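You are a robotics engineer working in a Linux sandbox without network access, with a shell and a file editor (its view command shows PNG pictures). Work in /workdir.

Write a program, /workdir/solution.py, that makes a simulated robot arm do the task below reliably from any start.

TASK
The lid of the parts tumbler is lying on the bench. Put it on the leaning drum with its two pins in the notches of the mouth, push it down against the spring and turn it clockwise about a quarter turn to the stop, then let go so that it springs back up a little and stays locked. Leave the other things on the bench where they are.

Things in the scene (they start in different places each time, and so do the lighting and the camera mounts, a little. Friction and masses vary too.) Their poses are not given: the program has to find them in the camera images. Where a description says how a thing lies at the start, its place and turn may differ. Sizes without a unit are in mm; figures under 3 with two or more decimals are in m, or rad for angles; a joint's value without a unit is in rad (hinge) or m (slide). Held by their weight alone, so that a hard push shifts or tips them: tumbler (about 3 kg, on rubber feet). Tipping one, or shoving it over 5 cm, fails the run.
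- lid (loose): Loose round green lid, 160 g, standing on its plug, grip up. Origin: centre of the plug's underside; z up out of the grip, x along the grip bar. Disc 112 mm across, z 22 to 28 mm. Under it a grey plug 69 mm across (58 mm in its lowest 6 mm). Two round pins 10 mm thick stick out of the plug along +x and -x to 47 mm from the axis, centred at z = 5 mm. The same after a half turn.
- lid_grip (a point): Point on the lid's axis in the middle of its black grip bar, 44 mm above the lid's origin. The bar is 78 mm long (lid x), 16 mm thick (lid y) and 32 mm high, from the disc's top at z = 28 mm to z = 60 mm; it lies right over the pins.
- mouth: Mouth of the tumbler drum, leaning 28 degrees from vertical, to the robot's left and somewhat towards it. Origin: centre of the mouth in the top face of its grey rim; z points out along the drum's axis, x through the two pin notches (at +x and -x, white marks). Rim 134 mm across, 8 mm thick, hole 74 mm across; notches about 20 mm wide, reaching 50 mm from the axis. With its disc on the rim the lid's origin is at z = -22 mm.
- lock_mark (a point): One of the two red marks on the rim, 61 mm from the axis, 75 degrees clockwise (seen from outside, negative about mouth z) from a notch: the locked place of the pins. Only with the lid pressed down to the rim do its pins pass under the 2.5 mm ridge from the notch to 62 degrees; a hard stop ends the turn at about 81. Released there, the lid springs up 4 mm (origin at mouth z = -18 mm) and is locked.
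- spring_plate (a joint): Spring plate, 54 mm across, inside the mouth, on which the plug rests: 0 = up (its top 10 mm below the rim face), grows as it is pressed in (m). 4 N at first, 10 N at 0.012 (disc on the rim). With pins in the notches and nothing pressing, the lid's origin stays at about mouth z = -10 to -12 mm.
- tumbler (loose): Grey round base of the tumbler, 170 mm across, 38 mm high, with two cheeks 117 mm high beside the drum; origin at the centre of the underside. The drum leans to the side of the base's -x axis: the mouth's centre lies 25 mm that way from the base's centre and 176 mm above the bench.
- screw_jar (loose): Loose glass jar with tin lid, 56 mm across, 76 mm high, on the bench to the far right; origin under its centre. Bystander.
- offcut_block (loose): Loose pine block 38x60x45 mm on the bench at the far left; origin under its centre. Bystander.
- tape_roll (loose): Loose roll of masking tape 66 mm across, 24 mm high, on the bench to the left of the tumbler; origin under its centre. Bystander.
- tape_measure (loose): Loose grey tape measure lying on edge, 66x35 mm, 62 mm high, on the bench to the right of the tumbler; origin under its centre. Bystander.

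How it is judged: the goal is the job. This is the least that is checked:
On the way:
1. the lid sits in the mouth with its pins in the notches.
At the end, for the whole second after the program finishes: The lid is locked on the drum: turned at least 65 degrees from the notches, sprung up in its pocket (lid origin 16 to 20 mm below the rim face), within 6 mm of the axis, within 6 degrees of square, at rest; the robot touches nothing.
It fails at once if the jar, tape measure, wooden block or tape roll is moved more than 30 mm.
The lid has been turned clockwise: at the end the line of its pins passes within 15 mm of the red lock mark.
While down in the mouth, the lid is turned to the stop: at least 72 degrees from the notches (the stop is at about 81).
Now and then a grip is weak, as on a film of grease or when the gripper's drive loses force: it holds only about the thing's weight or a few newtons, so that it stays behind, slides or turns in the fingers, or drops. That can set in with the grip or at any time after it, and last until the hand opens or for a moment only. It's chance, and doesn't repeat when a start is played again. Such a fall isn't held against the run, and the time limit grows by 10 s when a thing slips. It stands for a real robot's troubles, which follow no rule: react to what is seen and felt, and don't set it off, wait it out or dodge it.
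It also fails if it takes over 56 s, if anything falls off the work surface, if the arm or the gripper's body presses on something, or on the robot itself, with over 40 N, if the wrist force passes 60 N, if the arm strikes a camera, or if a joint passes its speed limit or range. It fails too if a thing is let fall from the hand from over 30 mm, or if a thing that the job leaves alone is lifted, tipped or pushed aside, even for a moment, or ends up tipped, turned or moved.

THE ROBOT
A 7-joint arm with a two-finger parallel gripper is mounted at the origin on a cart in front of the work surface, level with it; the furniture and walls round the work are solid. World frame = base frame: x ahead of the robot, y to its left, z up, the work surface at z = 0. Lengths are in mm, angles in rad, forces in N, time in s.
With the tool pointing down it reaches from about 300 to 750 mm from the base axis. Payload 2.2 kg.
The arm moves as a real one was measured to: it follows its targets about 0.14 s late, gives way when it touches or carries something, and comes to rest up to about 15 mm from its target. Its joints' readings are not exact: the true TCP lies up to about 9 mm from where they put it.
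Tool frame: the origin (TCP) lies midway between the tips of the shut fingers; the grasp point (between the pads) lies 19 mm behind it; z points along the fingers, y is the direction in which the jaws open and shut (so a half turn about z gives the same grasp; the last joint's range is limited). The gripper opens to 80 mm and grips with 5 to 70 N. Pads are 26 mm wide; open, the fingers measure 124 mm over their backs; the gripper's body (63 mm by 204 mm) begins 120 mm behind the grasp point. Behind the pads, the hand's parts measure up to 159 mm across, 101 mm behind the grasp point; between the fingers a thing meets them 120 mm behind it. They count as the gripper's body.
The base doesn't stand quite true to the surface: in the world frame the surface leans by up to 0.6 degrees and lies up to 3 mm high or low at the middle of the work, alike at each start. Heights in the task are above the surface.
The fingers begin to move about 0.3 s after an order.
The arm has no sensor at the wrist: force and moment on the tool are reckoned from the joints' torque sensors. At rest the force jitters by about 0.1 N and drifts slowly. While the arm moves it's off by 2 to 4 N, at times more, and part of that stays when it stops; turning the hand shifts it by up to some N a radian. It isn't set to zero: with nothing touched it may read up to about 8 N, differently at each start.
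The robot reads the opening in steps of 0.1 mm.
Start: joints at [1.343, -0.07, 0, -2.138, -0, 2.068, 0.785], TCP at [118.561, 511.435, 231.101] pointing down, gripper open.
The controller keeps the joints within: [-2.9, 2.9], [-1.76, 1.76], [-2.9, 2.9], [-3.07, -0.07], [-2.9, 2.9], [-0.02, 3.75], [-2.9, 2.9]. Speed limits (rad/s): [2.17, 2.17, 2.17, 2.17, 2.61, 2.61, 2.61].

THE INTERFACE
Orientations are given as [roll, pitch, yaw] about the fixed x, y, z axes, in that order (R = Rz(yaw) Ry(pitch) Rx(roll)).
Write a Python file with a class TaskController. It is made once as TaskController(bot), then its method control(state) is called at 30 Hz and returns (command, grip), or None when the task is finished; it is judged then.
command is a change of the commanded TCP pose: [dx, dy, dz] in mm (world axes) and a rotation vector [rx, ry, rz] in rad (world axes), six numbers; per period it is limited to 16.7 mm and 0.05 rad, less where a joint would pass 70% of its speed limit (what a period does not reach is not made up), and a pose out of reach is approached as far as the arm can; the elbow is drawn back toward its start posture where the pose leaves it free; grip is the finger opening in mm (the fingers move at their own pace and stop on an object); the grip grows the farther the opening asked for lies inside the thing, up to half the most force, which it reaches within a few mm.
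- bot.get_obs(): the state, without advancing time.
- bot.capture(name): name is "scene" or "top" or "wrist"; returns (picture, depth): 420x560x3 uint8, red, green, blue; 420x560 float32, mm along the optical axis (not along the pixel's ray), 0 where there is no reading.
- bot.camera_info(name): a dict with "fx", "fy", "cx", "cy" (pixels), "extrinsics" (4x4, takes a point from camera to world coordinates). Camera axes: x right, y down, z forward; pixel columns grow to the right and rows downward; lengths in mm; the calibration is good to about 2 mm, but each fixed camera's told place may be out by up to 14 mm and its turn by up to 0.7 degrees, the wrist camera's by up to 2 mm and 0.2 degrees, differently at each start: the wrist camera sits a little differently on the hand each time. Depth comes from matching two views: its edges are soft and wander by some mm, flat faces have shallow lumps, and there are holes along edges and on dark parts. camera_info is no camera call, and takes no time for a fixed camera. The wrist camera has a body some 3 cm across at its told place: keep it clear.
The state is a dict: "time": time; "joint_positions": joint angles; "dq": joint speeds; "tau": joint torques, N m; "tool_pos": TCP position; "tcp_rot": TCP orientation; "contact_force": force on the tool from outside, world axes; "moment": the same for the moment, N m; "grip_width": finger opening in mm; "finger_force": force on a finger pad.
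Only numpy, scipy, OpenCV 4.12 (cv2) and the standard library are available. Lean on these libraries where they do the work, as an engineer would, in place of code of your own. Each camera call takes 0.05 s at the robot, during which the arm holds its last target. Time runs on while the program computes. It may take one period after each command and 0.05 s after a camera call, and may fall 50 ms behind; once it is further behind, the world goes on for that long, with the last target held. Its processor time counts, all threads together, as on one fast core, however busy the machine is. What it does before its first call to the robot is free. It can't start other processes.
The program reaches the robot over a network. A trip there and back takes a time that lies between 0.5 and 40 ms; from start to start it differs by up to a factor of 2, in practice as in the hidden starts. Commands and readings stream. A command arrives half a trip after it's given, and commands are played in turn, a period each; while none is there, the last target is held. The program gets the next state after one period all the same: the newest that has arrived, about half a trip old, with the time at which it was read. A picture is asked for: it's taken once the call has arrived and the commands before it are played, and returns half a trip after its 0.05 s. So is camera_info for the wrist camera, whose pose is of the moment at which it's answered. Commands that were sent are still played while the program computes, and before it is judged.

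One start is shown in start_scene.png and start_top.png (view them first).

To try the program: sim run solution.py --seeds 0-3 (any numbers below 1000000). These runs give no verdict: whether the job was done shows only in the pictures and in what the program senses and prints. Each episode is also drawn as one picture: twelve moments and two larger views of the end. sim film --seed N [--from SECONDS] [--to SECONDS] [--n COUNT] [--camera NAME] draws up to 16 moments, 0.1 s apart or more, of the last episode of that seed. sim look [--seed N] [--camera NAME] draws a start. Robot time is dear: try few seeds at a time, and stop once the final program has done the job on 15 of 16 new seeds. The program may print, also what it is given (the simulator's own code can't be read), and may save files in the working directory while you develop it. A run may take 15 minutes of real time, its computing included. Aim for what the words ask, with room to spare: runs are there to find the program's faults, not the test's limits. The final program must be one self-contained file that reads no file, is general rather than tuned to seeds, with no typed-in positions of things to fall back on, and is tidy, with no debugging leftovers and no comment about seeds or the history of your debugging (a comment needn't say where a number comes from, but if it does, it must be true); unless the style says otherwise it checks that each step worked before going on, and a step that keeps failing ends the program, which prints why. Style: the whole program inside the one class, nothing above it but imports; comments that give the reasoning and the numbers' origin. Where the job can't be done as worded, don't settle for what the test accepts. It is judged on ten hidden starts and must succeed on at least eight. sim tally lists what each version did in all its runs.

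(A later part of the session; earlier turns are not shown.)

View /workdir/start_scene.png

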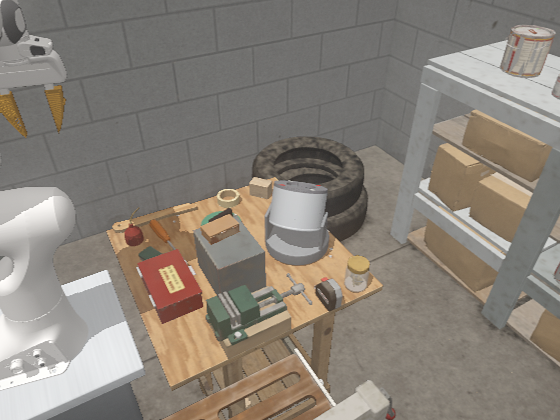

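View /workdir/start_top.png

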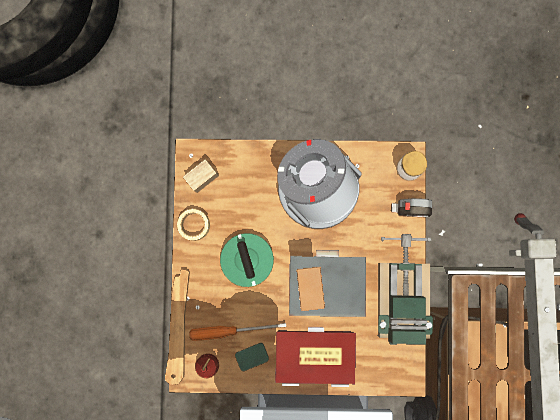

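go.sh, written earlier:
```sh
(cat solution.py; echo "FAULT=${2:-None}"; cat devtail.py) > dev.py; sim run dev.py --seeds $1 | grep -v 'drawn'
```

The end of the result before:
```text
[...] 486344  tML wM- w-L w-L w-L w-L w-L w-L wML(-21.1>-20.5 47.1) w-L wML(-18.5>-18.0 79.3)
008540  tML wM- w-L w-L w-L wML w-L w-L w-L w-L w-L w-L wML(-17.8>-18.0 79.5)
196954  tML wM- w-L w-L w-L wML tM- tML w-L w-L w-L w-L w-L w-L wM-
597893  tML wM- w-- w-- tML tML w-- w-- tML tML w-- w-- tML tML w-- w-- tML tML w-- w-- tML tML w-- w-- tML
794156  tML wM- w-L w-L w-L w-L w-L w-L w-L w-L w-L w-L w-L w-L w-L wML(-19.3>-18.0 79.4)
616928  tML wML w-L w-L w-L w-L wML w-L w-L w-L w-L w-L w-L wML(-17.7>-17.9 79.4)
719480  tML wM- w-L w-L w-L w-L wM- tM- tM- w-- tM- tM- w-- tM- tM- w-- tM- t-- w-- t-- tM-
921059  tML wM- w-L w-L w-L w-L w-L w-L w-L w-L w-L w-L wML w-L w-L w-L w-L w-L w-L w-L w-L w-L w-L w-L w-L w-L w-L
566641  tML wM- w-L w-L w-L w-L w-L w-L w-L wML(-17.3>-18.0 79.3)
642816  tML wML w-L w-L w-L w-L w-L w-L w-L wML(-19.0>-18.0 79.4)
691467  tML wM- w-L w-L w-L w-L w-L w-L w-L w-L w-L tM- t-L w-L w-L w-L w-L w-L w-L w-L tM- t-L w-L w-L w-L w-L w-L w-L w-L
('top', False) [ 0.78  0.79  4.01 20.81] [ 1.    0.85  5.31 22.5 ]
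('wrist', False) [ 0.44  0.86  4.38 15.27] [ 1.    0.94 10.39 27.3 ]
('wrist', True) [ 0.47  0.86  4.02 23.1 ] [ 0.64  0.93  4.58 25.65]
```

```bash
cd /workdir; python3 - <<'E'
s=open('solution.py').read()
def rep(a,b):
    global s
    assert s.count(a)==1,a
    s=s.replace(a,b)
rep("@ self.mouth[:3, 2]) < 6","@ self.mouth[:3, 2]) < 10")
rep("seat.off < 10 and","seat.off < 12 and")
rep('''        # Only the rim over its pins keeps a loose lid deeper than about -12 mm.
        seat.engaged = seat.inside and seat.z < -15''','''        # A loose lid that is deeper than about -12 mm, or turned, has its pins under the rim.
        seat.engaged = seat.inside and (seat.z < -15 or seat.turn > np.radians(12))''')
open('solution.py','w').write(s)
E
sed 's/            if share < 0.4 or/            print("   share %.2f flat %.2f"%(share,flat),face.sum(),normal,centre)\n&/; s/^        return axes\[:, 2\] if/        print("bar",variances**.5)\n&/' solution.py > s2.py; python3 t2.py data/r_*401511.pkl -1; cp a.png c.png; python3 t2.py data/r_*196954.pkl -1; python3 -c "
import cv2,numpy as np;cv2.imwrite('a.png',np.hstack([cv2.imread('a.png'),cv2.imread('c.png')]))"
```

View /workdir/a.png

```text
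   share 0.94 flat 0.88 12505 [0.03 0.48 0.88] [609.5  111.2  187.93]
bar [ 0.    4.51 12.05]
   share 0.44 flat 0.57 1014 [0.41 0.09 0.91] [ 406.17 -170.89   88.53]
   share 0.19 flat 0.97 813 [0.01 0.01 1.  ] [234.04 117.49  17.52]
wrist 22.8917 True
[[31, 34, 28], [31, 34, 29], [33, 37, 31], [33, 36, 31], [34, 37, 31]]
   share 0.64 flat 0.86 12778 [0.09 0.47 0.88] [613.14  13.9  189.37]
bar [ nan 4.04 9.95]
   share 0.19 flat 0.98 1224 [0.01 0.02 1.  ] [236.97 113.6   16.28]
   share 0.17 flat 0.94 533 [ 0.01 -0.    1.  ] [ 339.51 -173.21  108.14]
wrist 37.3417 True
[[35, 41, 36], [36, 42, 37], [36, 42, 38], [37, 43, 39], [39, 45, 40]]
/workdir/s2.py:346: RuntimeWarning: invalid value encountered in sqrt
  print("bar",variances**.5)
```

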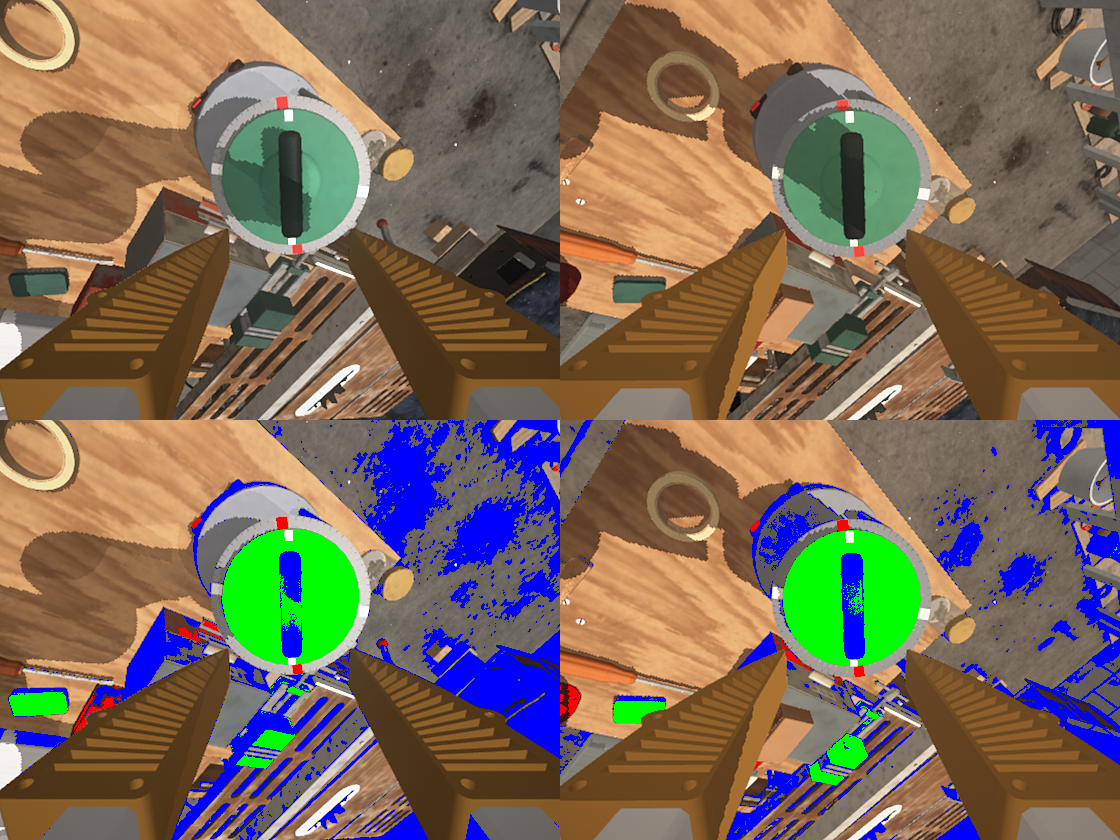

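```bash
cd /workdir; python3 - <<'E'
s=open('solution.py').read()
def rep(a,b):
    global s
    assert s.count(a)==1,a
    s=s.replace(a,b)
rep("is_green = (green > 1.12 * red + 4) & (green > 1.05 * blue + 2) & (green > 35)","is_green = (0.9 * green > (red + blue) / 2 + 4) & (green > np.maximum(red, blue))")
rep('''        middle = centre + 16 * normal
        black[black] = np.linalg.norm(self.on_plane(view, black, middle, normal) - middle, axis=1) < 48
''','''        # The bar takes on a green cast and the shaded disc turns grey; depth settles such doubts.
        height = view.points @ normal - centre @ normal
        black |= face & (height > 24)
        black &= ~(view.valid & (np.abs(height) < 4))
        middle = centre + 16 * normal
        spokes = self.on_plane(view, black, middle, normal) - middle
        black[black] = np.linalg.norm(spokes, axis=1) < 48
''')
open('solution.py','w').write(s)
E
python3 t3.py
```

```text
885351  tML wM- wM-
991361  tML wM-
018133  tML wM-
256826  tML wM- w-L w-L w-L wML w-L w-L
324792  tML wM- wM- w-L w-L w-L wML w-L w-L wML(-17.7>-18.0 78.9)
401511  tML wM- wM- w-L w-L w-L w-L w-L w-L wML(-17.2>-18.0 79.4)
455057  tML wM- w-L w-L w-L w-L w-L w-L wML(-17.1>-18.0 79.7)
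591953  tML wM- w-L w-L w-L w-L w-L w-L w-L w-L w-L w-L wML(-17.7>-18.0 79.5)
823178  tML wM- w-L w-L w-L w-L w-L w-L wML(-19.6>-18.0 79.6)
079330  tML wM- w-L w-L w-L w-L w-L w-L wML(-19.3>-18.1 79.4)
744712  tML wML wML w-L w-L w-L w-L w-L w-L wML(-22.0>-18.0 79.2)
772863  tML wM- w-L w-L w-L w-L w-L w-L w-L w-L wML(-18.2>-18.0 79.8)
800171  tML wM- w-L w-L w-L w-L w-L w-L w-L w-L wML(-17.6>-18.0 79.6)
598501  tML wM- w-L w-L w-L w-L w-L w-L wML(-19.8>-18.0 79.6)
738906  tML wM- w-L w-L w-L w-L w-L w-L wML(-18.8>-18.0 79.4)
740572  tML wM- w-L w-L w-L w-L w-L w-L wML(-19.4>-18.0 79.6)
885252  tML wM- w-L w-L w-L w-L w-L w-L wML(-18.6>-18.0 79.5)
486344  tML wM- w-L w-L w-L w-L w-L w-L wML(-21.1>-20.5 47.5) w-L wML(-18.5>-18.0 79.5)
008540  tML wM- w-L w-L w-L wML w-L w-L w-L w-L w-L w-L wML(-17.8>-18.0 79.6)
196954  tML wM- w-L w-L w-L wML tM- tML w-L w-L w-L w-L w-L w-L wML(-17.6>-18.0 79.6)
597893  tML wM- w-- w-- tML tML w-- w-- tML tML w-- w-- tML tML w-- w-- tML tML w-- w-- tML tML w-- w-- tML
794156  tML wM- w-L w-L w-L w-L w-L w-L w-L w-L w-L w-L w-L w-L w-L wML(-19.3>-18.0 79.4)
616928  tML wML w-L w-L w-L w-L wML w-L w-L w-L w-L w-L w-L wML(-17.7>-18.0 79.3)
719480  tML wM- w-L w-L w-L w-L wM- tM- tM- w-- tM- tM- w-- tM- tM- w-- tM- t-- w-- t-- tM-
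921059  tML wM- w-L w-L w-L w-L w-L w-L w-L w-L w-L w-L wML w-L w-L w-L w-L w-L w-L w-L w-L w-L w-L w-L w-L w-L w-L(-14.1>-14.1 15.6 KEPT)
566641  tML wM- w-L w-L w-L w-L w-L w-L w-L wML(-17.3>-18.0 79.2)
642816  tML wML w-L w-L w-L w-L w-L w-L w-L wML(-19.0>-18.0 79.4)
691467  tML wM- w-L w-L w-L w-L w-L w-L w-L w-L w-L tM- t-L w-L w-L w-L w-L w-L w-L w-L tM- t-L w-L w-L w-L w-L w-L w-L w-L
('top', False) [ 0.78  0.79  3.95 20.7 ] [ 1.    0.84  5.35 22.39]
('wrist', False) [ 0.5   0.86  4.57 15.14] [ 1.    0.93 10.42 27.15]
('wrist', True) [ 0.5   0.85  4.   23.19] [ 0.67  0.93  4.58 25.62]
```

```bash
cd /workdir; python3 - <<'E'
s=open('solution.py').read()
def rep(a,b):
    global s
    assert s.count(a)==1,a
    s=s.replace(a,b)
rep('''{self.state['finger_force']:.0f} N")

    def carry''','''{self.state['finger_force']:.0f} N")
            # The lid weighs 1.6 N and the tumbler 30 N.
            if self.force[2] < -16:
                raise self.Setback("the lid is caught on something")

    def carry''')
rep('''        self.grip = 0.0
''','''        self.tare()
        self.grip = 0.0
''')
rep('''                if seat.engaged:
                    self.tare()
                else:
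''','''                if not seat.engaged:
''')
open('solution.py','w').write(s)
E
python3 v6.py data/r_*642816.pkl 9
```

View /workdir/a.png

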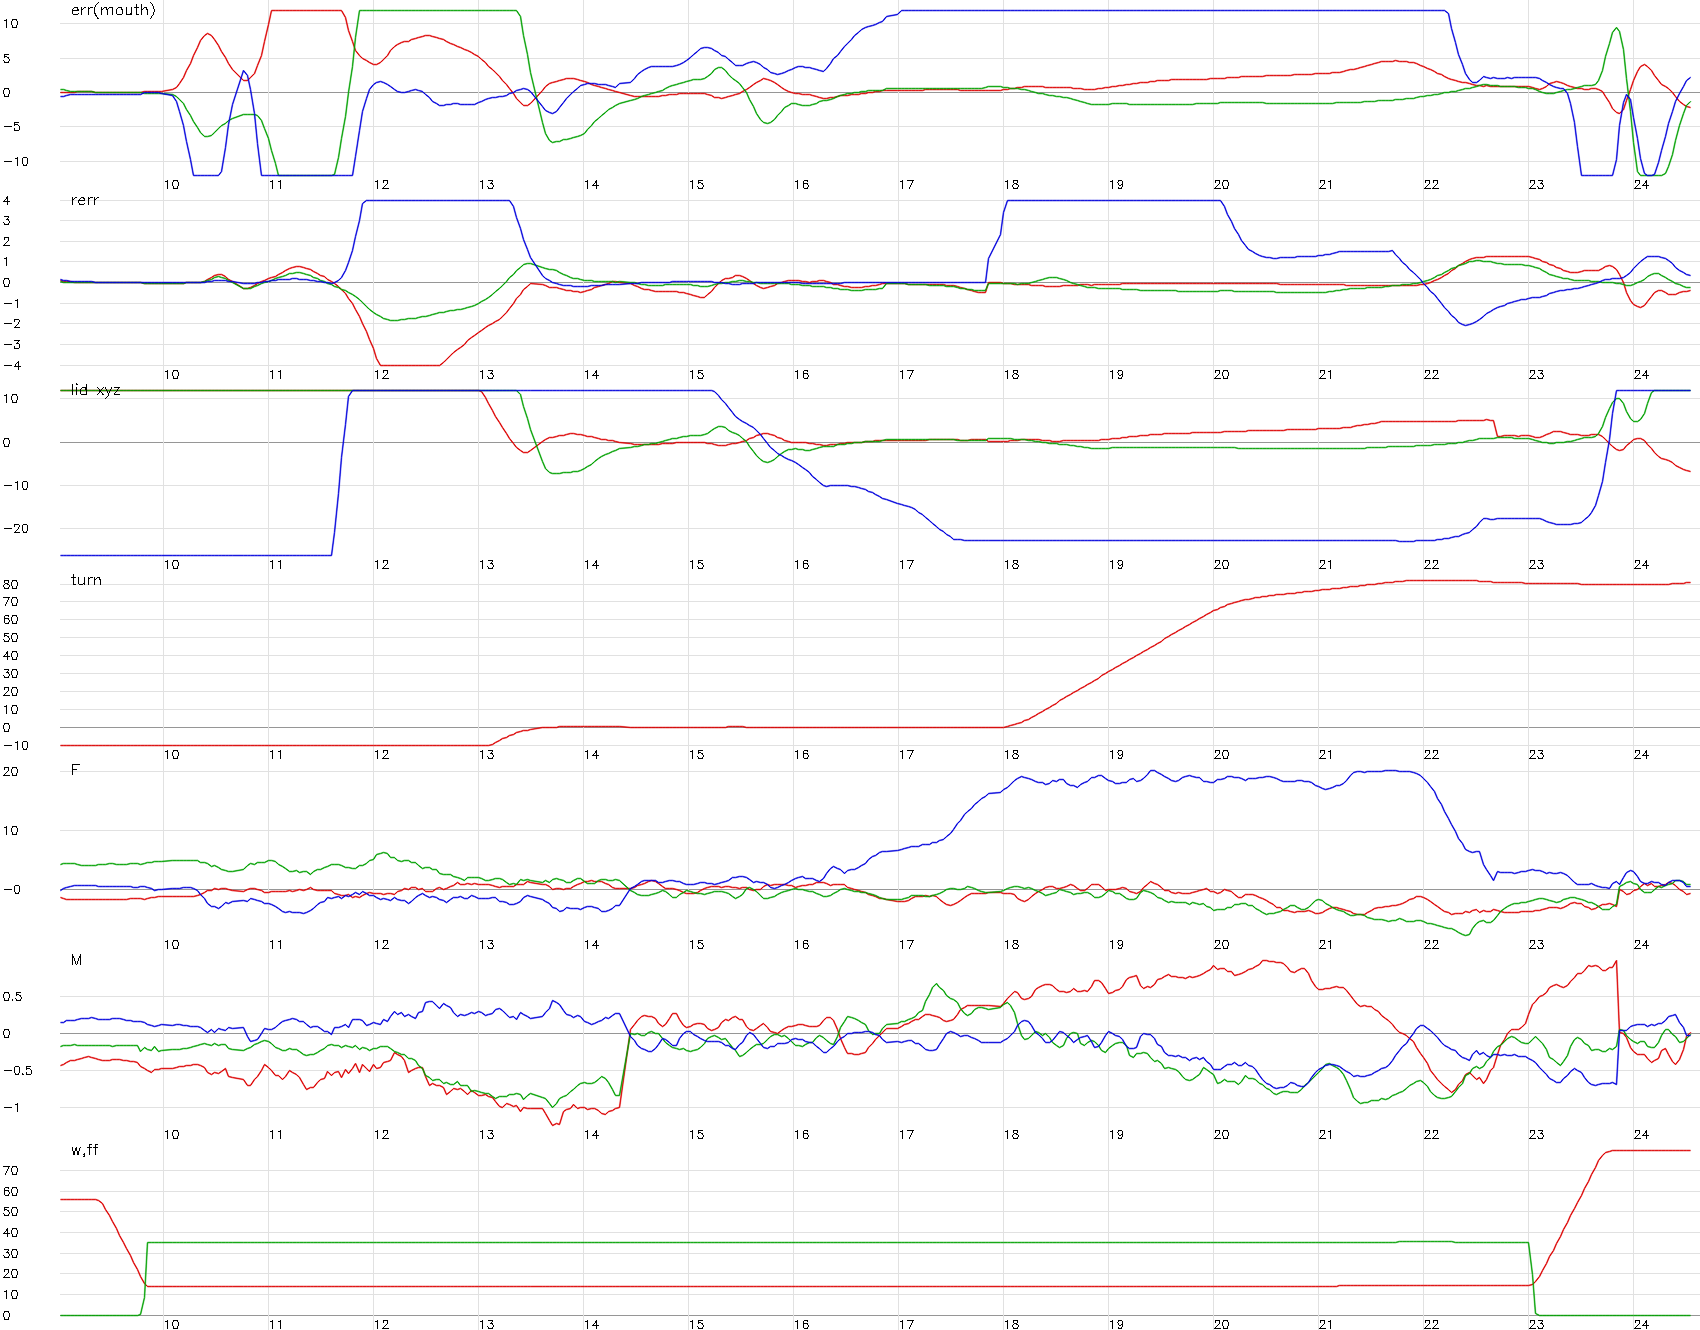

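```bash
cd /workdir; sh go.sh 11 '("q.inside and q.z<-20",30,0.4)' | grep -v '  hold'; sh go.sh 16 | grep -v '  hold'
```

```bash
cd /workdir; sed -n 1,345p solution.py
```

```bash
cd /workdir; sed -n '346,$p' solution.py; awk 'length>100' solution.py
```

```text
seed 11: ran (35.44 s, 0.07 s of it while the program computed)
  peaks (forces smoothed over 0.04 s; joint_speed as a share of its limit): {'wrist_N': 17.73, 'joint_speed': 0.53}
  printed:
    [ 16.4 s] INJECT ('q.inside and q.z<-20', 30, 0.4)
    [ 16.8 s] the grip gave way, to 19.6 mm
    [ 19.4 s] lid at -10.2 mm, 4.0 mm off the axis, tilted 0.1 and turned -5.0 degrees
    [ 31.1 s] the hand has turned 81.7 degrees
    [ 34.0 s] lid at -18.0 mm, 1.3 mm off the axis, tilted 0.1 and turned 79.3 degrees
    [ 34.0 s] done: the lid is locked
    data/r_1799216531230768.pkl
1 run
seed 16: ran (31.37 s, 0.13 s of it while the program computed)
  peaks (forces smoothed over 0.04 s; joint_speed as a share of its limit): {'wrist_N': 19.39, 'joint_speed': 0.46}
  printed:
    [  9.1 s] the grip has only 6 N
    [ 26.8 s] the hand has turned 82.1 degrees
    [ 29.9 s] lid at -18.0 mm, 0.8 mm off the axis, tilted 0.0 and turned 79.6 degrees
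    [ 29.9 s] done: the lid is locked
    data/r_1799216618227917.pkl
1 run
```

```text
import itertools
from collections import deque
from types import SimpleNamespace

import cv2
import numpy as np
from scipy.optimize import least_squares
from scipy.spatial.transform import Rotation


class TaskController:
    """Puts the lid on the leaning drum and locks its bayonet.

    The top camera says roughly where mouth and lid are. The wrist camera then measures the
    mouth, and later the lid in the fingers, with the hand turned as it will be for the
    insertion, so that the errors of the camera's mount and of the joint readings cancel.

    The job is a generator that yields once per period; it sets a reference pose, and
    control() makes the soft, sticky arm follow it. Poses are 4x4 matrices, lengths in mm.
    """

    class Setback(Exception):
        """A step did not work: let go, look again and go on from what is seen."""

    DT = 1 / 30

    # Sizes from the task's description.
    DISC_RADIUS = 56.0
    DISC_TOP = 28.0            # above the lid's origin
    BAR_THICKNESS = 16.0
    MARK_RADIUS = 61.0
    MARK_ANGLE = np.radians(75)
    STOP_ANGLE = np.radians(81)
    LEAN = np.radians(28)
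    PRESSED_Z = -22.0          # the lid's origin in the mouth's frame, disc on the rim
    LOCKED_Z = -18.0           # ... and sprung up in the pocket

    GRASP_Z = 32.0             # fingertips 4 mm over the disc: the pads cover most of the bar
    OPENING = 56.0             # 20 mm of room on either side of the bar
    HOVER_Z = 22.0             # the lid's origin over the rim before it is lowered
    PRESS_FORCE = 19.0         # the spring's 10 N, and margin for the force reading's error
    BUMP_FORCE = 32.0          # give up a step well before the limits of 40 and 60 N
    WEAK_GRIP = 25.0           # a sound grip reads 35 N
    ATTEMPTS = 6

    # The arm follows late and sticks up to 15 mm short of its target, so a PID loop compares
    # the measured pose with the reference of LAG periods ago. The gains (x, y, z, then
    # rotations) suit the arm's measured response: about 8 rad/s, damping ratio 0.55.
    LAG = 6
    KP = np.array([0.8, 0.8, 0.8, 0.5, 0.5, 0.5])
    KD = np.array([0.08, 0.08, 0.08, 0.0, 0.0, 0.0])
    KI = 4.5

    # The arm's links as (a, d, alpha) in Craig's convention: those of a Franka Panda, which
    # reproduce the TCP poses that this arm reports. They serve to foresee speeds and reach.
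    LINKS = ((0, 333, 0), (0, 0, -90), (0, 316, 90), (82.5, 0, 90), (-82.5, 384, -90),
             (0, 0, 90), (88, 0, 90))
    HAND_LENGTH = 312.3        # from the last link's origin to the TCP
    REACH = 713.0              # from shoulder to wrist; the straight arm spans 719 mm
    JOINT_SPEEDS = np.array([2.17, 2.17, 2.17, 2.17, 2.61, 2.61, 2.61])

    def __init__(self, bot):
        self.bot = bot
        self.job = self.run()
        self.ref = None                 # where the TCP should be
        self.past = deque(maxlen=self.LAG)
        self.error = np.zeros(6)
        self.change = np.zeros(6)
        self.forces = deque(maxlen=4)
        self.grip = 80.0
        self.soft = np.zeros((3, 3))    # projects on the directions in which contact rules
        self.guarded = True
        self.mouth = None
        self.hold = None                # the TCP's pose in the frame of the held lid
        self.spot = None                # where the lid last stood on the bench
        self.in_mouth = False
        self.turns = 0                  # how often the hand has turned the lid to the stop

    # ------------------------------------------------------------------ servo

    def control(self, state):
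        self.sense(state)
        before = self.ref.copy()
        try:
            next(self.job)
        except StopIteration:
            return None
        error = self.twist(self.tool, self.past[0])
        self.past.append(self.ref.copy())
        change, pull = error - self.error, error.copy()
        self.error = error
        for part in (change, pull):
            part[:3] -= self.soft @ part[:3]
        # In fast moves most of the error is lag, which must not wind the integral up.
        speed = np.linalg.norm(self.twist(self.past[0], self.ref)[:3]) / (self.LAG * self.DT)
        pull = np.r_[self.limited(pull[:3], 8.0), self.limited(pull[3:], 0.02)]
        pull /= 1 + (speed / 80) ** 2
        # Commands are increments, so each term of the loop is differenced once.
        command = (self.twist(before, self.ref) + self.KI * self.DT * pull + self.KP * change
                   + self.KD * (change - self.change) / self.DT)
        self.change = change
        return command, self.grip

    def sense(self, state):
        self.state = state
        self.now = state["time"]
        self.tool = self.pose(state["tool_pos"], Rotation.from_euler("xyz", state["tcp_rot"]))
        self.forces.append(np.r_[state["contact_force"], state["moment"]])
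        if self.ref is None:
            self.ref = self.tool.copy()
            self.past.append(self.ref.copy())
            self.tare()
        wrench = np.mean(self.forces, axis=0) - self.bias
        self.force, self.moment = wrench[:3], wrench[3:]

    def tare(self):
        self.bias = np.mean(self.forces, axis=0)

    def say(self, text):
        print(f"[{self.now:5.1f} s] {text}")

    # --------------------------------------------------------------- geometry

    @staticmethod
    def pose(position=(0, 0, 0), rotation=None):
        pose = np.eye(4)
        pose[:3, 3] = position
        if rotation is not None:
            pose[:3, :3] = rotation.as_matrix()
        return pose

    def frame(self, origin, x, z):
        """The pose with this z axis whose x axis is nearest to x."""
        y = np.cross(z, x)
        y /= np.linalg.norm(y)
        pose = self.pose(origin)
        pose[:3, :3] = np.c_[np.cross(y, z), y, z]
        return pose

    def turned(self, clockwise, position=(0, 0, 0)):
        return self.pose(position, Rotation.from_euler("z", -clockwise))

    def facing(self, frame, z, x=0.0):
        """The tool's pose at (x, 0, z) of a frame, pointing down its z axis."""
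        return frame @ self.pose((x, 0, z), Rotation.from_euler("x", np.pi))

    @staticmethod
    def twist(start, goal):
        turn = Rotation.from_matrix(goal[:3, :3] @ start[:3, :3].T).as_rotvec()
        return np.r_[goal[:3, 3] - start[:3, 3], turn]

    def moved(self, pose, twist):
        turn = Rotation.from_rotvec(twist[3:]) * Rotation.from_matrix(pose[:3, :3])
        return self.pose(pose[:3, 3] + twist[:3], turn)

    @staticmethod
    def limited(vector, length):
        return vector * min(1.0, length / (np.linalg.norm(vector) + 1e-9))

    def aligned(self, frame, direction):
        """Lid and mouth are the same after a half turn: picks the x axis nearer a direction."""
        return frame if frame[:3, 0] @ direction > 0 else frame @ self.turned(np.pi)

    def within_wrist_range(self, frame):
        """With x to the arm's left, joint 7 is at -2.4 to 0.8 rad, with room for the turn."""
        return self.aligned(frame, np.cross((0, 0, 1), frame[:3, 3]))

    def seat(self, lid):
        """How a lid sits in the mouth; its turn is clockwise from the nearer notch."""
        local = np.linalg.inv(self.mouth) @ lid
        turn = -np.arctan2(local[1, 0], local[0, 0])
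        seat = SimpleNamespace(z=local[2, 3], off=np.hypot(*local[:2, 3]),
                               tilt=np.arccos(min(local[2, 2], 1.0)),
                               turn=(turn + np.pi / 4) % np.pi - np.pi / 4)
        # Resting on its pins or on the plug's step, the lid's origin is above -6 mm.
        seat.inside = seat.off < 12 and -30 < seat.z < -8 and seat.tilt < np.radians(10)
        # A loose lid that is deeper than about -12 mm, or turned, has its pins under the rim.
        seat.engaged = seat.inside and (seat.z < -15 or seat.turn > np.radians(12))
        return seat

    def joint_load(self, step):
        """The share of its speed limit that the busiest joint needs for one period's step."""
        link, columns = np.eye(4), []
        for (a, d, alpha), angle in zip(self.LINKS, self.state["joint_positions"]):
            link = (link @ self.pose((a, 0, 0), Rotation.from_euler("x", alpha, degrees=True))
                    @ self.turned(-angle, (0, 0, d)))
            axis = link[:3, 2]
            columns.append(np.r_[np.cross(axis, self.tool[:3, 3] - link[:3, 3]), axis])
        speeds = np.linalg.lstsq(np.transpose(columns), step / self.DT, rcond=None)[0]
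        return np.max(np.abs(speeds) / self.JOINT_SPEEDS)

    def reachable(self, pose):
        """Tips a tool pose towards the robot if it is out of reach, about the held lid's origin.

        Over a far drum this takes a few degrees, which are gone as the lid sinks into the hole.
        """
        shoulder, wrist_offset = np.array([0, 0, self.LINKS[0][1]]), self.LINKS[6][0]
        pivot = pose[:3, 3] + self.GRASP_Z * pose[:3, 2]
        for _ in range(3):
            z = pose[:3, 2]
            arm = pose[:3, 3] - self.HAND_LENGTH * z - shoulder
            excess = np.hypot(arm @ z, np.linalg.norm(np.cross(arm, z)) - wrist_offset) - self.REACH
            if excess <= 0:
                break
            lever = np.cross(arm / np.linalg.norm(arm), arm + shoulder - pivot)
            tip = self.pose(rotation=Rotation.from_rotvec(excess * lever / (lever @ lever)))
            pose = self.pose(pivot) @ tip @ self.pose(-pivot) @ pose
        return pose

    def held_lid(self):
        return self.tool @ np.linalg.inv(self.hold)

    # ------------------------------------------------------------- perception

    def look(self, camera):
        picture, depth = self.bot.capture(camera)
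        info = self.bot.camera_info(camera)
        eye = np.asarray(info["extrinsics"], float)
        rows, columns = np.indices(depth.shape, dtype=np.float32)
        rays = np.dstack([(columns - info["cx"]) / info["fx"], (rows - info["cy"]) / info["fy"],
                          np.ones_like(rows)]) @ eye[:3, :3].T.astype(np.float32)
        red, green, blue = cv2.split(picture.astype(np.float32))
        # Colours are told by their ratios, which shadows change little.
        is_green = (0.9 * green > (red + blue) / 2 + 4) & (green > np.maximum(red, blue))
        return SimpleNamespace(
            eye=eye, rays=rays, valid=depth > 0, pixel=depth / info["fx"],
            points=rays * depth[..., None] + eye[:3, 3].astype(np.float32),
            red=(red > 2 * green) & (red > 2 * blue) & (green < 1.5 * blue) & (red > 60),
            green=is_green, grey=~is_green & (red < 1.6 * blue + 5), brightness=green)

    @staticmethod
    def on_plane(view, pixels, origin, normal):
        """Where pixels' rays meet a plane: sharper than the depth, whose edges wander."""
        rays, eye = view.rays[pixels], view.eye[:3, 3]
        return eye + rays * ((origin - eye) @ normal / (rays @ normal))[:, None]

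    @staticmethod
    def fit_plane(points):
        """A point and the upward normal of the plane on which most of the points lie."""
        points = points[::len(points) // 3000 + 1].astype(float)
        kept = points
        for _ in range(10):
            centre = kept.mean(axis=0)
            normal = np.linalg.svd(kept - centre, full_matrices=False)[2][2]
            distance = np.abs((points - centre) @ normal)
            kept = points[distance <= 3 * np.median(distance)]
        return centre, normal * np.sign(normal[2])

    def find_mouth(self, view):
        """The mouth's pose from its two red marks and the rim's plane, or None."""
        _, labels = cv2.connectedComponents(view.red.astype(np.uint8))
        # The rim is 145 to 210 mm high; the other red things on the bench are lower.
        high = view.red & view.valid & (view.points[..., 2] > 110)
        marks = []
        for label in np.unique(labels[high]):
            pixels = np.nonzero(labels == label)
            known = view.valid[pixels]
            area = len(known) * np.median(view.pixel[pixels][known]) ** 2
            if 25 < area < 200:
                marks.append((pixels, np.median(view.points[pixels][known], axis=0)))
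        for (pixels_a, a), (pixels_b, b) in itertools.combinations(marks, 2):
            if abs(np.linalg.norm(a - b) - 2 * self.MARK_RADIUS) > 15:
                continue
            points = view.points[view.valid & ~view.green]
            radius = np.linalg.norm(points - (a + b) / 2, axis=1)
            rim = points[(radius > 51) & (radius < 64)]
            if len(rim) < 100:
                continue
            origin, normal = self.fit_plane(rim)
            a, b = (self.on_plane(view, pixels, origin, normal).mean(axis=0)
                    for pixels in (pixels_a, pixels_b))
            if (abs(np.arccos(normal[2]) - self.LEAN) < np.radians(7)
                    and abs(np.linalg.norm(a - b) - 2 * self.MARK_RADIUS) < 7):
                mouth = self.frame((a + b) / 2, a - b, normal) @ self.turned(-self.MARK_ANGLE)
                return self.within_wrist_range(mouth)
        return None

    def fit_disc(self, edge, tolerance):
        """The centre of the lid's outline among 2D edge points, and the share of it seen.

        Fingers and bar add edges of their own, so point pairs first vote for a centre.
        """
        a, b = edge[np.random.default_rng(0).integers(len(edge), size=(2, 200))]
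        half = np.linalg.norm(b - a, axis=1, keepdims=True) / 2 + 1e-9
        rise = np.sqrt(np.maximum(self.DISC_RADIUS ** 2 - half ** 2, 0))
        centres = (a + b) / 2 + (b - a)[:, ::-1] * (1, -1) / (2 * half) * rise

        def misfit(centre, points=edge):
            return np.linalg.norm(points - centre, axis=-1) - self.DISC_RADIUS

        centre = centres[np.argmax((np.abs(misfit(centres[:, None])) < tolerance).sum(axis=1))]
        outline = edge[np.abs(misfit(centre)) < 2 * tolerance]
        if len(outline) < 20:
            return centre, 0.0
        centre = least_squares(misfit, centre, args=(outline,), loss="soft_l1").x
        x, y = (edge[np.abs(misfit(centre)) < tolerance] - centre).T
        return centre, len(np.unique(np.arctan2(y, x) // np.radians(10))) / 36

    def find_lid(self, view):
        """The lid's pose from its green disc and black bar, or None if it isn't seen grip up."""
        green = view.green.astype(np.uint8)
        # The bar may cut the disc in two, so nearby patches count as one.
        _, labels, stats, _ = cv2.connectedComponentsWithStats(cv2.dilate(green, np.ones((5, 5))))
        outline = green > cv2.erode(green, cv2.getStructuringElement(cv2.MORPH_CROSS, (3, 3)))
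        best, best_score = None, 0.0
        for label in 1 + np.argsort(-stats[1:, cv2.CC_STAT_AREA])[:3]:
            patch = labels == label
            face = patch & view.green & view.valid
            if face.sum() < 300:
                continue
            # Green things far behind the lid may touch it in the picture.
            points, pixel = view.points[face], np.median(view.pixel[face])
            points = points[np.linalg.norm(points - np.median(points, axis=0), axis=1) < 90]
            if len(points) < 300:
                continue
            origin, normal = self.fit_plane(points)
            disc = self.frame(origin, np.cross(normal, (1, 0, 0)), normal)
            edge = (self.on_plane(view, patch & outline, origin, normal) - origin) @ disc[:3, :2]
            centre, share = self.fit_disc(edge, max(1.2, pixel))
            centre = origin + disc[:3, :2] @ centre
            # The other green things, such as the vice, are not flat or not round.
            flat = np.mean((np.abs((points - centre) @ normal) < 3.5 * pixel)
                           & (np.linalg.norm(points - centre, axis=1) < self.DISC_RADIUS + 4))
            if share < 0.4 or flat < 0.6 or share * flat < best_score:
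                continue
            along = self.find_bar(view, face, centre, normal)
            if along is not None:
                best = self.frame(centre - self.DISC_TOP * normal, along, normal)
                best_score = share * flat
        return best

    def find_bar(self, view, face, centre, normal):
        """The direction of the black bar on a disc, or None if there is no such bar."""
        black = view.grey & (view.brightness < 0.55 * np.percentile(view.brightness[face], 80))
        # The bar takes on a green cast and the shaded disc turns grey; depth settles such doubts.
        height = view.points @ normal - centre @ normal
        black |= face & (height > 24)
        black &= ~(view.valid & (np.abs(height) < 4))
        middle = centre + 16 * normal
        spokes = self.on_plane(view, black, middle, normal) - middle
        black[black] = np.linalg.norm(spokes, axis=1) < 48
        black = cv2.morphologyEx(black.astype(np.uint8), cv2.MORPH_OPEN, np.ones((3, 3)))
        count, labels, stats, _ = cv2.connectedComponentsWithStats(black)
        if count < 2:
            return None
```

```text
        # The bar's silhouette, cast on the plane at half its height, is longest along it;
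        # a bar of 78 by 16 mm has standard deviations of 22 and 5 mm.
        bar = labels == 1 + np.argmax(stats[1:, cv2.CC_STAT_AREA])
        variances, axes = np.linalg.eigh(np.cov(self.on_plane(view, bar, middle, normal).T))
        return axes[:, 2] if variances[2] > 15 ** 2 and 2 ** 2 < variances[1] < 12 ** 2 else None

    def measure_hold(self):
        """Sees how the lid sits in the fingers; says whether it has slipped since the last look."""
        for _ in range(3):
            view = self.look("wrist")
            lid = self.find_lid(view)
            if lid is not None:
                break
        else:
            raise self.Setback("the lid is not seen in the hand")
        lid = self.mount @ np.linalg.inv(view.eye) @ lid
        if np.linalg.norm(lid[:3, 3] - (0, 0, self.GRASP_Z)) > 40:
            self.hold = None
            raise self.Setback("the lid is not in the hand")
        # The flat pads line the bar up with the tool's x axis.
        before, self.hold = self.hold, np.linalg.inv(self.frame(lid[:3, 3], (1, 0, 0), lid[:3, 2]))
        slip = np.zeros(6) if before is None else self.twist(before, self.hold)
        return np.linalg.norm(slip[:3]) > 3 or np.linalg.norm(slip[3:]) > np.radians(4)

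    def follow_mouth(self, view):
        """Updates the mouth's pose from the strip of rim round a lid that is down in it.

        The tumbler may have slid or turned a little, but its rim stays in much the same plane,
        and a result that says otherwise is a bad fit.
        """
        view.valid &= np.abs((view.points - self.mouth[:3, 3]) @ self.mouth[:3, 2]) < 10
        mouth = self.find_mouth(view)
        if mouth is not None and mouth[:3, 2] @ self.mouth[:3, 2] > np.cos(np.radians(3)):
            self.mouth = self.aligned(mouth, self.mouth[:3, 0])

    # ----------------------------------------------------------------- motion

    def holding(self):
        """Whether the fingers' opening fits the bar; the soft pads give by about 2 mm."""
        return abs(self.state["grip_width"] - (self.BAR_THICKNESS - 1)) < 4

    def over_spot(self):
        """Whether the held lid is over the place where it stood on the bench."""
        return np.linalg.norm(self.held_lid()[:2, 3] - self.spot[:2, 3]) < 40

    def tick(self):
        """One period, with the checks that hold throughout a step."""
        yield
        if not self.guarded:
            return
        if np.linalg.norm(self.force) > self.BUMP_FORCE:
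            raise self.Setback(f"the hand met {np.linalg.norm(self.force):.0f} N")
        if self.hold is not None and not self.holding():
            raise self.Setback(f"the grip gave way, to {self.state['grip_width']:.1f} mm")

    def wait(self, seconds):
        for _ in range(round(seconds / self.DT)):
            yield from self.tick()

    def move(self, *goals, speed=200.0, last_speed=None):
        """Moves through poses; each leg starts a little before the last ends, rounding corners."""
        legs, start, begin = [], self.ref, 0.0
        speeds = [speed] * (len(goals) - 1) + [last_speed or speed]
        for goal, speed in zip(map(self.reachable, goals), speeds):
            twist = self.twist(start, goal)
            distance, angle = np.linalg.norm(twist[:3]), np.linalg.norm(twist[3:])
            # Means of 0.75 rad/s and 200 mm/s keep the peaks under the limits for one period,
            # and the square root keeps the acceleration under 1 m/s^2.
            time = max(distance / speed, angle / 0.75, np.sqrt(distance / 170), 0.3)
            legs.append((twist, begin, time))
            start, end, begin = goal, begin + time, begin + time - 0.3
        start = self.ref

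        def pose_at(t):
            pose = start
            for twist, begin, time in legs:
                s = np.clip((t - begin) / time, 0, 1)
                pose = self.moved(pose, s ** 3 * (10 - 15 * s + 6 * s * s) * twist)
            return pose

        # The robot drops whatever would take a joint past 70% of its speed limit, as happens
        # with the elbow nearly straight over the drum, so the clock is slowed well before that.
        t = 0.0
        while t < end:
            load = self.joint_load(self.twist(self.ref, pose_at(t + self.DT)))
            t += self.DT * np.clip(0.4 / (load + 1e-6), 0.25, 1)
            self.ref = pose_at(t)
            yield from self.tick()

    def settle(self, tolerance, patience):
        """Waits until the TCP stays this near (mm) to the reference; 1 mm goes with 0.6 degrees.

        Friction may hold it a little farther off, which will do once patience has run out.
        """
        good, start = 0, self.now
        while good < 4 and self.now < start + 4:
            yield from self.tick()
            error = self.twist(self.tool, self.ref)
            miss = max(np.linalg.norm(error[:3]), 100 * np.linalg.norm(error[3:]))
            good = good + 1 if miss < tolerance + 4 * (self.now > start + patience) else 0
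        if good < 4:
            raise self.Setback(f"the hand stays {miss:.0f} mm from its goal")

    def raised(self, pose, z):
        return self.moved(pose, np.r_[0, 0, max(z - pose[2, 3], 0), 0, 0, 0])

    def travel(self, goal):
        """Takes the hand to a pose, passing over the drum's top and all that is lower."""
        # The rim's top edge is 31 mm over its centre, and a held lid hangs below the TCP.
        z = self.mouth[2, 3] + (65 if self.hold is None else 85)
        if np.linalg.norm(goal[:2, 3] - self.ref[:2, 3]) < 70:
            yield from self.move(goal)
        else:
            yield from self.move(self.raised(self.ref, z), self.raised(goal, z), goal)
        yield from self.settle(4.0, 0.8)

    def push(self, force, turn, offset=(0, 0), speed=35.0):
        """One period of pushing the lid in with a force, at a turn and an offset from the axis."""
        z = self.seat(self.ref @ np.linalg.inv(self.hold)).z
        z -= np.clip(4.0 * (force - self.force @ self.mouth[:3, 2]), -speed, speed) * self.DT
        goal = self.reachable(self.mouth @ self.turned(turn, (*offset, z)) @ self.hold)
        # A new measure of the hold moves the goal at once; the hand gets there gradually.
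        step = self.twist(self.ref, goal)
        excess = max(np.linalg.norm(step[:3]) / 2.5, np.linalg.norm(step[3:]) / 0.025, 1)
        self.ref = self.moved(self.ref, step / excess)
        yield from self.tick()

    # ------------------------------------------------------------------ steps

    def survey_mouth(self):
        """Measures the mouth from over it, drawn back so that no finger hides a red mark."""
        back = 55 if self.hold is None else 75
        for _ in range(3):
            yield from self.travel(self.facing(self.mouth, 58, -back))
            mouth = self.find_mouth(self.look("wrist"))
            if mouth is None:
                back += 15
                continue
            shift, self.mouth = np.linalg.inv(self.mouth) @ mouth, mouth
            # Had the hand stood much farther forward, a finger might have cut into a mark.
            if shift[0, 3] + back > 30 and shift[0, 0] > 0.95:
                return
        raise self.Setback("the wrist camera does not find the mouth")

    def search_lid(self):
        """Looks for a lost lid: from where the hand is, then with the arm out of the way."""
        for camera, retreat in (("wrist", False), ("top", False), ("top", True)):
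            if retreat:
                yield from self.travel(self.home)
            lid = self.find_lid(self.look(camera))
            if lid is not None and lid[2, 3] > -40 and lid[2, 2] > np.cos(np.radians(50)):
                return lid
        raise self.Setback("the lid is nowhere to be seen with its grip up")

    def inspect_lid(self, guess):
        """Measures a lid that is not held, from close by, and the mouth too if it's near."""
        on_drum = self.seat(guess).off < 60 and self.seat(guess).z > -40
        if on_drum:
            # The wrist has room for turns from 45 degrees before the notches to 135 after.
            middle = self.mouth @ self.turned(np.pi / 4)
            guess = self.aligned(guess, middle[:3, 0])
            yield from self.travel(self.facing(guess, 85, -30))
        else:
            guess = self.within_wrist_range(guess)
            yield from self.travel(self.facing(guess, 105, -15))
        view = self.look("wrist")
        lid = self.find_lid(view)
        if lid is None or np.linalg.norm(lid[:3, 3] - guess[:3, 3]) > 70:
            raise self.Setback("the lid is not where it was expected")
        if self.seat(lid).engaged:
            self.follow_mouth(view)
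        return self.aligned(lid, guess[:3, 0])

    def grasp_height(self, lid):
        """Beside the drum the bar is taken higher up, so that the hand's body clears the rim."""
        angles = np.linspace(0, 2 * np.pi, 72)
        rim = np.array([67 * np.cos(angles), 67 * np.sin(angles), 0 * angles, 1 + 0 * angles])
        x, y, z, _ = np.linalg.inv(lid) @ self.mouth @ rim
        # The hand is 159 mm wide 120 mm behind the TCP, and 204 by 63 mm from 139 mm on; each
        # of these gets about 6 mm of room.
        under = (np.abs(x) < 38) & (np.abs(y) < 108)
        needed = z - np.where(np.abs(y) < 86, 114, 133)
        return min(np.max(needed[under], initial=self.GRASP_Z), self.GRASP_Z + 14)

    def grasp(self, lid):
        self.grip = self.OPENING
        yield from self.move(self.facing(lid, 68), self.facing(lid, self.grasp_height(lid)),
                             last_speed=35)
        yield from self.settle(2.0, 1.0)
        self.tare()
        self.grip = 0.0
        widths = deque(maxlen=5)
        for _ in range(round(2 / self.DT)):
            yield from self.tick()
            widths.append(self.state["grip_width"])
            if max(widths) < self.OPENING - 10 and np.ptp(widths) < 0.3:
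                break
        if not self.holding():
            raise self.Setback(f"the fingers closed to {widths[-1]:.1f} mm, not on the bar")
        if self.state["finger_force"] < self.WEAK_GRIP:
            raise self.Setback(f"the grip closed with only {self.state['finger_force']:.0f} N")
        self.measure_hold()

    def lift(self, *goals, speed=200.0):
        """Moves the held lid through poses, with an eye on the grip's force.

        A weak grip over the lid's old place is best mended there; farther on, the mouth is the
        nearer place to put the lid.
        """
        for _ in self.move(*(goal @ self.hold for goal in goals), speed=speed):
            yield
            if self.state["finger_force"] < self.WEAK_GRIP and self.over_spot():
                raise self.Setback(f"the grip has only {self.state['finger_force']:.0f} N")
            # The lid weighs 1.6 N and the tumbler 30 N.
            if self.force[2] < -16:
                raise self.Setback("the lid is caught on something")

    def carry(self):
        """Lifts the lid and brings it to just over the mouth, pins over the notches."""
        lid = self.held_lid() @ self.pose((0, 0, 25))
        yield from self.lift(lid, speed=50)
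        yield from self.wait(0.1)
        if self.measure_hold() and self.over_spot():
            raise self.Setback("the lid slips in the fingers")
        self.in_mouth = False
        # A lid that lay against the tumbler's base would graze the overhanging rim on its way up.
        away = lid[:2, 3] - self.mouth[:2, 3]
        if lid[2, 3] < self.mouth[2, 3] - 60 and np.linalg.norm(away) < 140:
            lid = self.pose((*self.limited(away, 20), 15)) @ lid
            yield from self.lift(lid)
        # From 30 mm over the rim's plane a straight line clears the rim, and from the height
        # of the mouth it clears everything else on the bench.
        z = lid[2, 3] + (30 - self.seat(lid).z) / self.mouth[2, 2]
        z = np.clip(z, self.mouth[2, 3] + 10, self.mouth[2, 3] + 90)
        yield from self.lift(self.raised(lid, z), self.mouth @ self.pose((0, 0, self.HOVER_Z)))

    def lower(self):
        """Tries to lower the lid from over the mouth until pins and plug are in."""
        axis = self.mouth[:3, 2]
        self.measure_hold()
        for _ in range(3):
            yield from self.lift(self.mouth @ self.pose((0, 0, self.HOVER_Z)), speed=60)
            yield from self.settle(3.0, 0.7)
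            if not self.measure_hold():
                break
        self.tare()
        # One steady descent: the joints' friction then acts one way throughout, and the servo
        # has made up for it when the plug, with 2.5 mm of play, reaches the hole.
        self.soft = np.outer(axis, axis)
        caught, start = 0.0, self.now
        while caught < 3 and self.now < start + 7:
            seat = self.seat(self.held_lid())
            if seat.z < -13:
                # The fingers could have got this deep by sliding down the bar, so look.
                self.measure_hold()
                if self.seat(self.held_lid()).z < -11:
                    self.in_mouth = True
                    return
            elif seat.z > -9 and self.force @ axis > 8:
                if not caught:
                    self.measure_hold()
                caught += self.DT
            # Caught on the rim, the lid is led round a widening spiral until it drops in.
            offset = min(2.5 * caught, 6) * np.array([np.cos(6 * caught), np.sin(6 * caught)])
            yield from self.push(12, 0.05 * np.sin(4 * caught), offset, speed=18)

    def insert(self):
        for retry in range(3):
            if retry:
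                self.say("the lid did not go in; lifting it off again")
                yield from self.unload()
                yield from self.move(self.ref @ self.pose((0, 0, -self.HOVER_Z)))
            if retry == 2:
                yield from self.survey_mouth()
            yield from self.lower()
            if self.in_mouth:
                return
        raise self.Setback("the lid does not go into the mouth")

    def lock(self):
        """Presses the lid down to the rim and turns it to the stop."""
        axis = self.mouth[:3, 2]
        self.soft = np.outer(axis, axis)
        turn = self.seat(self.held_lid()).turn
        for _ in range(round(4 / self.DT)):
            yield from self.push(self.PRESS_FORCE, turn)
            seat = self.seat(self.held_lid())
            pressed = seat.z < self.PRESSED_Z + 3 and self.force @ axis > self.PRESS_FORCE - 3
            if pressed and seat.tilt < np.radians(4) and not self.measure_hold():
                break
        else:
            raise self.Setback("the lid does not go down to the rim")
        # In the turn the hole guides the lid, and the servo must not fight it.
        self.soft = np.eye(3)
        # The stop shows as a rise in the moment, and in the bar prying the pads apart. It is
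        # met slowly, since about 1 N m is enough to spin the tumbler on its feet.
        start, free_loads = self.moment @ axis, deque(maxlen=20)
        while True:
            reached = self.seat(self.held_lid()).turn
            load = np.array([self.moment @ axis, self.state["grip_width"]])
            if reached < self.STOP_ANGLE - np.radians(4) or not free_loads:
                free_loads.append(load)
            elif np.any(load - np.median(free_loads, axis=0) > (0.35, 0.3)):
                break
            if reached > self.STOP_ANGLE + np.radians(4):
                break
            if self.moment @ axis - start > 1.2 or turn - reached > np.radians(15):
                raise self.Setback(f"the lid sticks at {np.degrees(reached):.0f} degrees")
            turn += self.DT * np.clip(3 * (self.MARK_ANGLE - turn), 0.12, 0.6)
            yield from self.push(self.PRESS_FORCE, turn)
        self.say(f"the hand has turned {np.degrees(reached):.1f} degrees")
        self.turns += 1

    def unload(self):
        """Brings the reference back to the hand, which takes the arm's push off what it touches.

        3 mm more let a locked lid spring up, and a turn back of 1.5 degrees relaxes the pads.
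        """
        self.guarded = False
        yield from self.move(self.tool @ self.turned(np.radians(1.5), (0, 0, -3)), speed=40)
        self.soft, self.guarded = np.zeros((3, 3)), True

    def set_down(self):
        """Stands a lid that is still held where it stood before, to take it afresh."""
        if self.over_spot():
            spot = self.aligned(self.spot, self.held_lid()[:3, 0])
        else:
            spot = self.within_wrist_range(self.spot)
            yield from self.move(self.ref @ self.pose((0, 0, -25)))
            yield from self.travel(spot @ self.pose((0, 0, 50)) @ self.hold)
        # The lid may hang lower than when it was last seen, so the bench is met by feel.
        if self.held_lid()[2, 3] > spot[2, 3] + 40:
            yield from self.move(spot @ self.pose((0, 0, 30)) @ self.hold)
        self.tare()
        for _ in self.move(spot @ self.hold, speed=35):
            yield
            if self.force[2] > 8:
                return
        yield from self.wait(0.2)

    def let_go(self):
        """Puts the lid down safely, opens the hand and draws it back; says where the lid is."""
        yield from self.unload()
        lid = None
        if self.hold is not None and self.in_mouth:
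            # The pins may be under the rim, and a pull would take the tumbler along.
            lid = self.mouth @ self.turned(self.seat(self.held_lid()).turn, (0, 0, self.LOCKED_Z))
        elif self.hold is not None and self.holding():
            try:
                yield from self.set_down()
                lid = self.held_lid()
            except self.Setback as setback:
                self.say(f"setting the lid down: {setback}")
                yield from self.unload()
        self.hold, self.grip, self.guarded = None, 80.0, False
        for _ in range(round(1.5 / self.DT)):
            yield from self.tick()
            if self.state["grip_width"] > 40:
                break
        yield from self.move(self.ref @ self.pose((0, 0, -42)))
        self.tare()
        self.guarded = True
        return lid

    def is_locked(self, lid):
        seat = self.seat(lid)
        self.say(f"lid at {seat.z:.1f} mm, {seat.off:.1f} mm off the axis, tilted "
                 f"{np.degrees(seat.tilt):.1f} and turned {np.degrees(seat.turn):.1f} degrees")
        return (seat.inside and abs(seat.z - self.LOCKED_Z) < 2 and seat.tilt < np.radians(4)
                and seat.turn > self.MARK_ANGLE)

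    def run(self):
        self.home = self.tool.copy()
        self.mount = np.linalg.inv(self.tool) @ self.bot.camera_info("wrist")["extrinsics"]
        for _ in range(5):
            view = self.look("top")
            self.mouth, lid = self.find_mouth(view), self.find_lid(view)
            if self.mouth is not None:
                break
        else:
            self.say("giving up: the top camera does not find the drum's mouth")
            return
        surveyed = False
        for _ in range(self.ATTEMPTS):
            try:
                if not surveyed:
                    yield from self.survey_mouth()
                    surveyed = True
                if lid is None:
                    lid = yield from self.search_lid()
                lid = yield from self.inspect_lid(lid)
                seat = self.seat(lid)
                if seat.inside and self.is_locked(lid) and self.turns:
                    self.say("done: the lid is locked")
                    return
                if self.turns == 3:
                    break
                if self.spot is None or lid[2, 3] < 10 and lid[2, 2] > np.cos(np.radians(5)):
                    self.spot = lid
                self.in_mouth = seat.inside
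                yield from self.grasp(lid)
                if not seat.engaged:
                    yield from self.carry()
                    yield from self.insert()
                yield from self.lock()
            except self.Setback as setback:
                self.say(setback)
            lid = yield from self.let_go()
        self.say("giving up: the lid is still not seen locked, for the reasons above")
```

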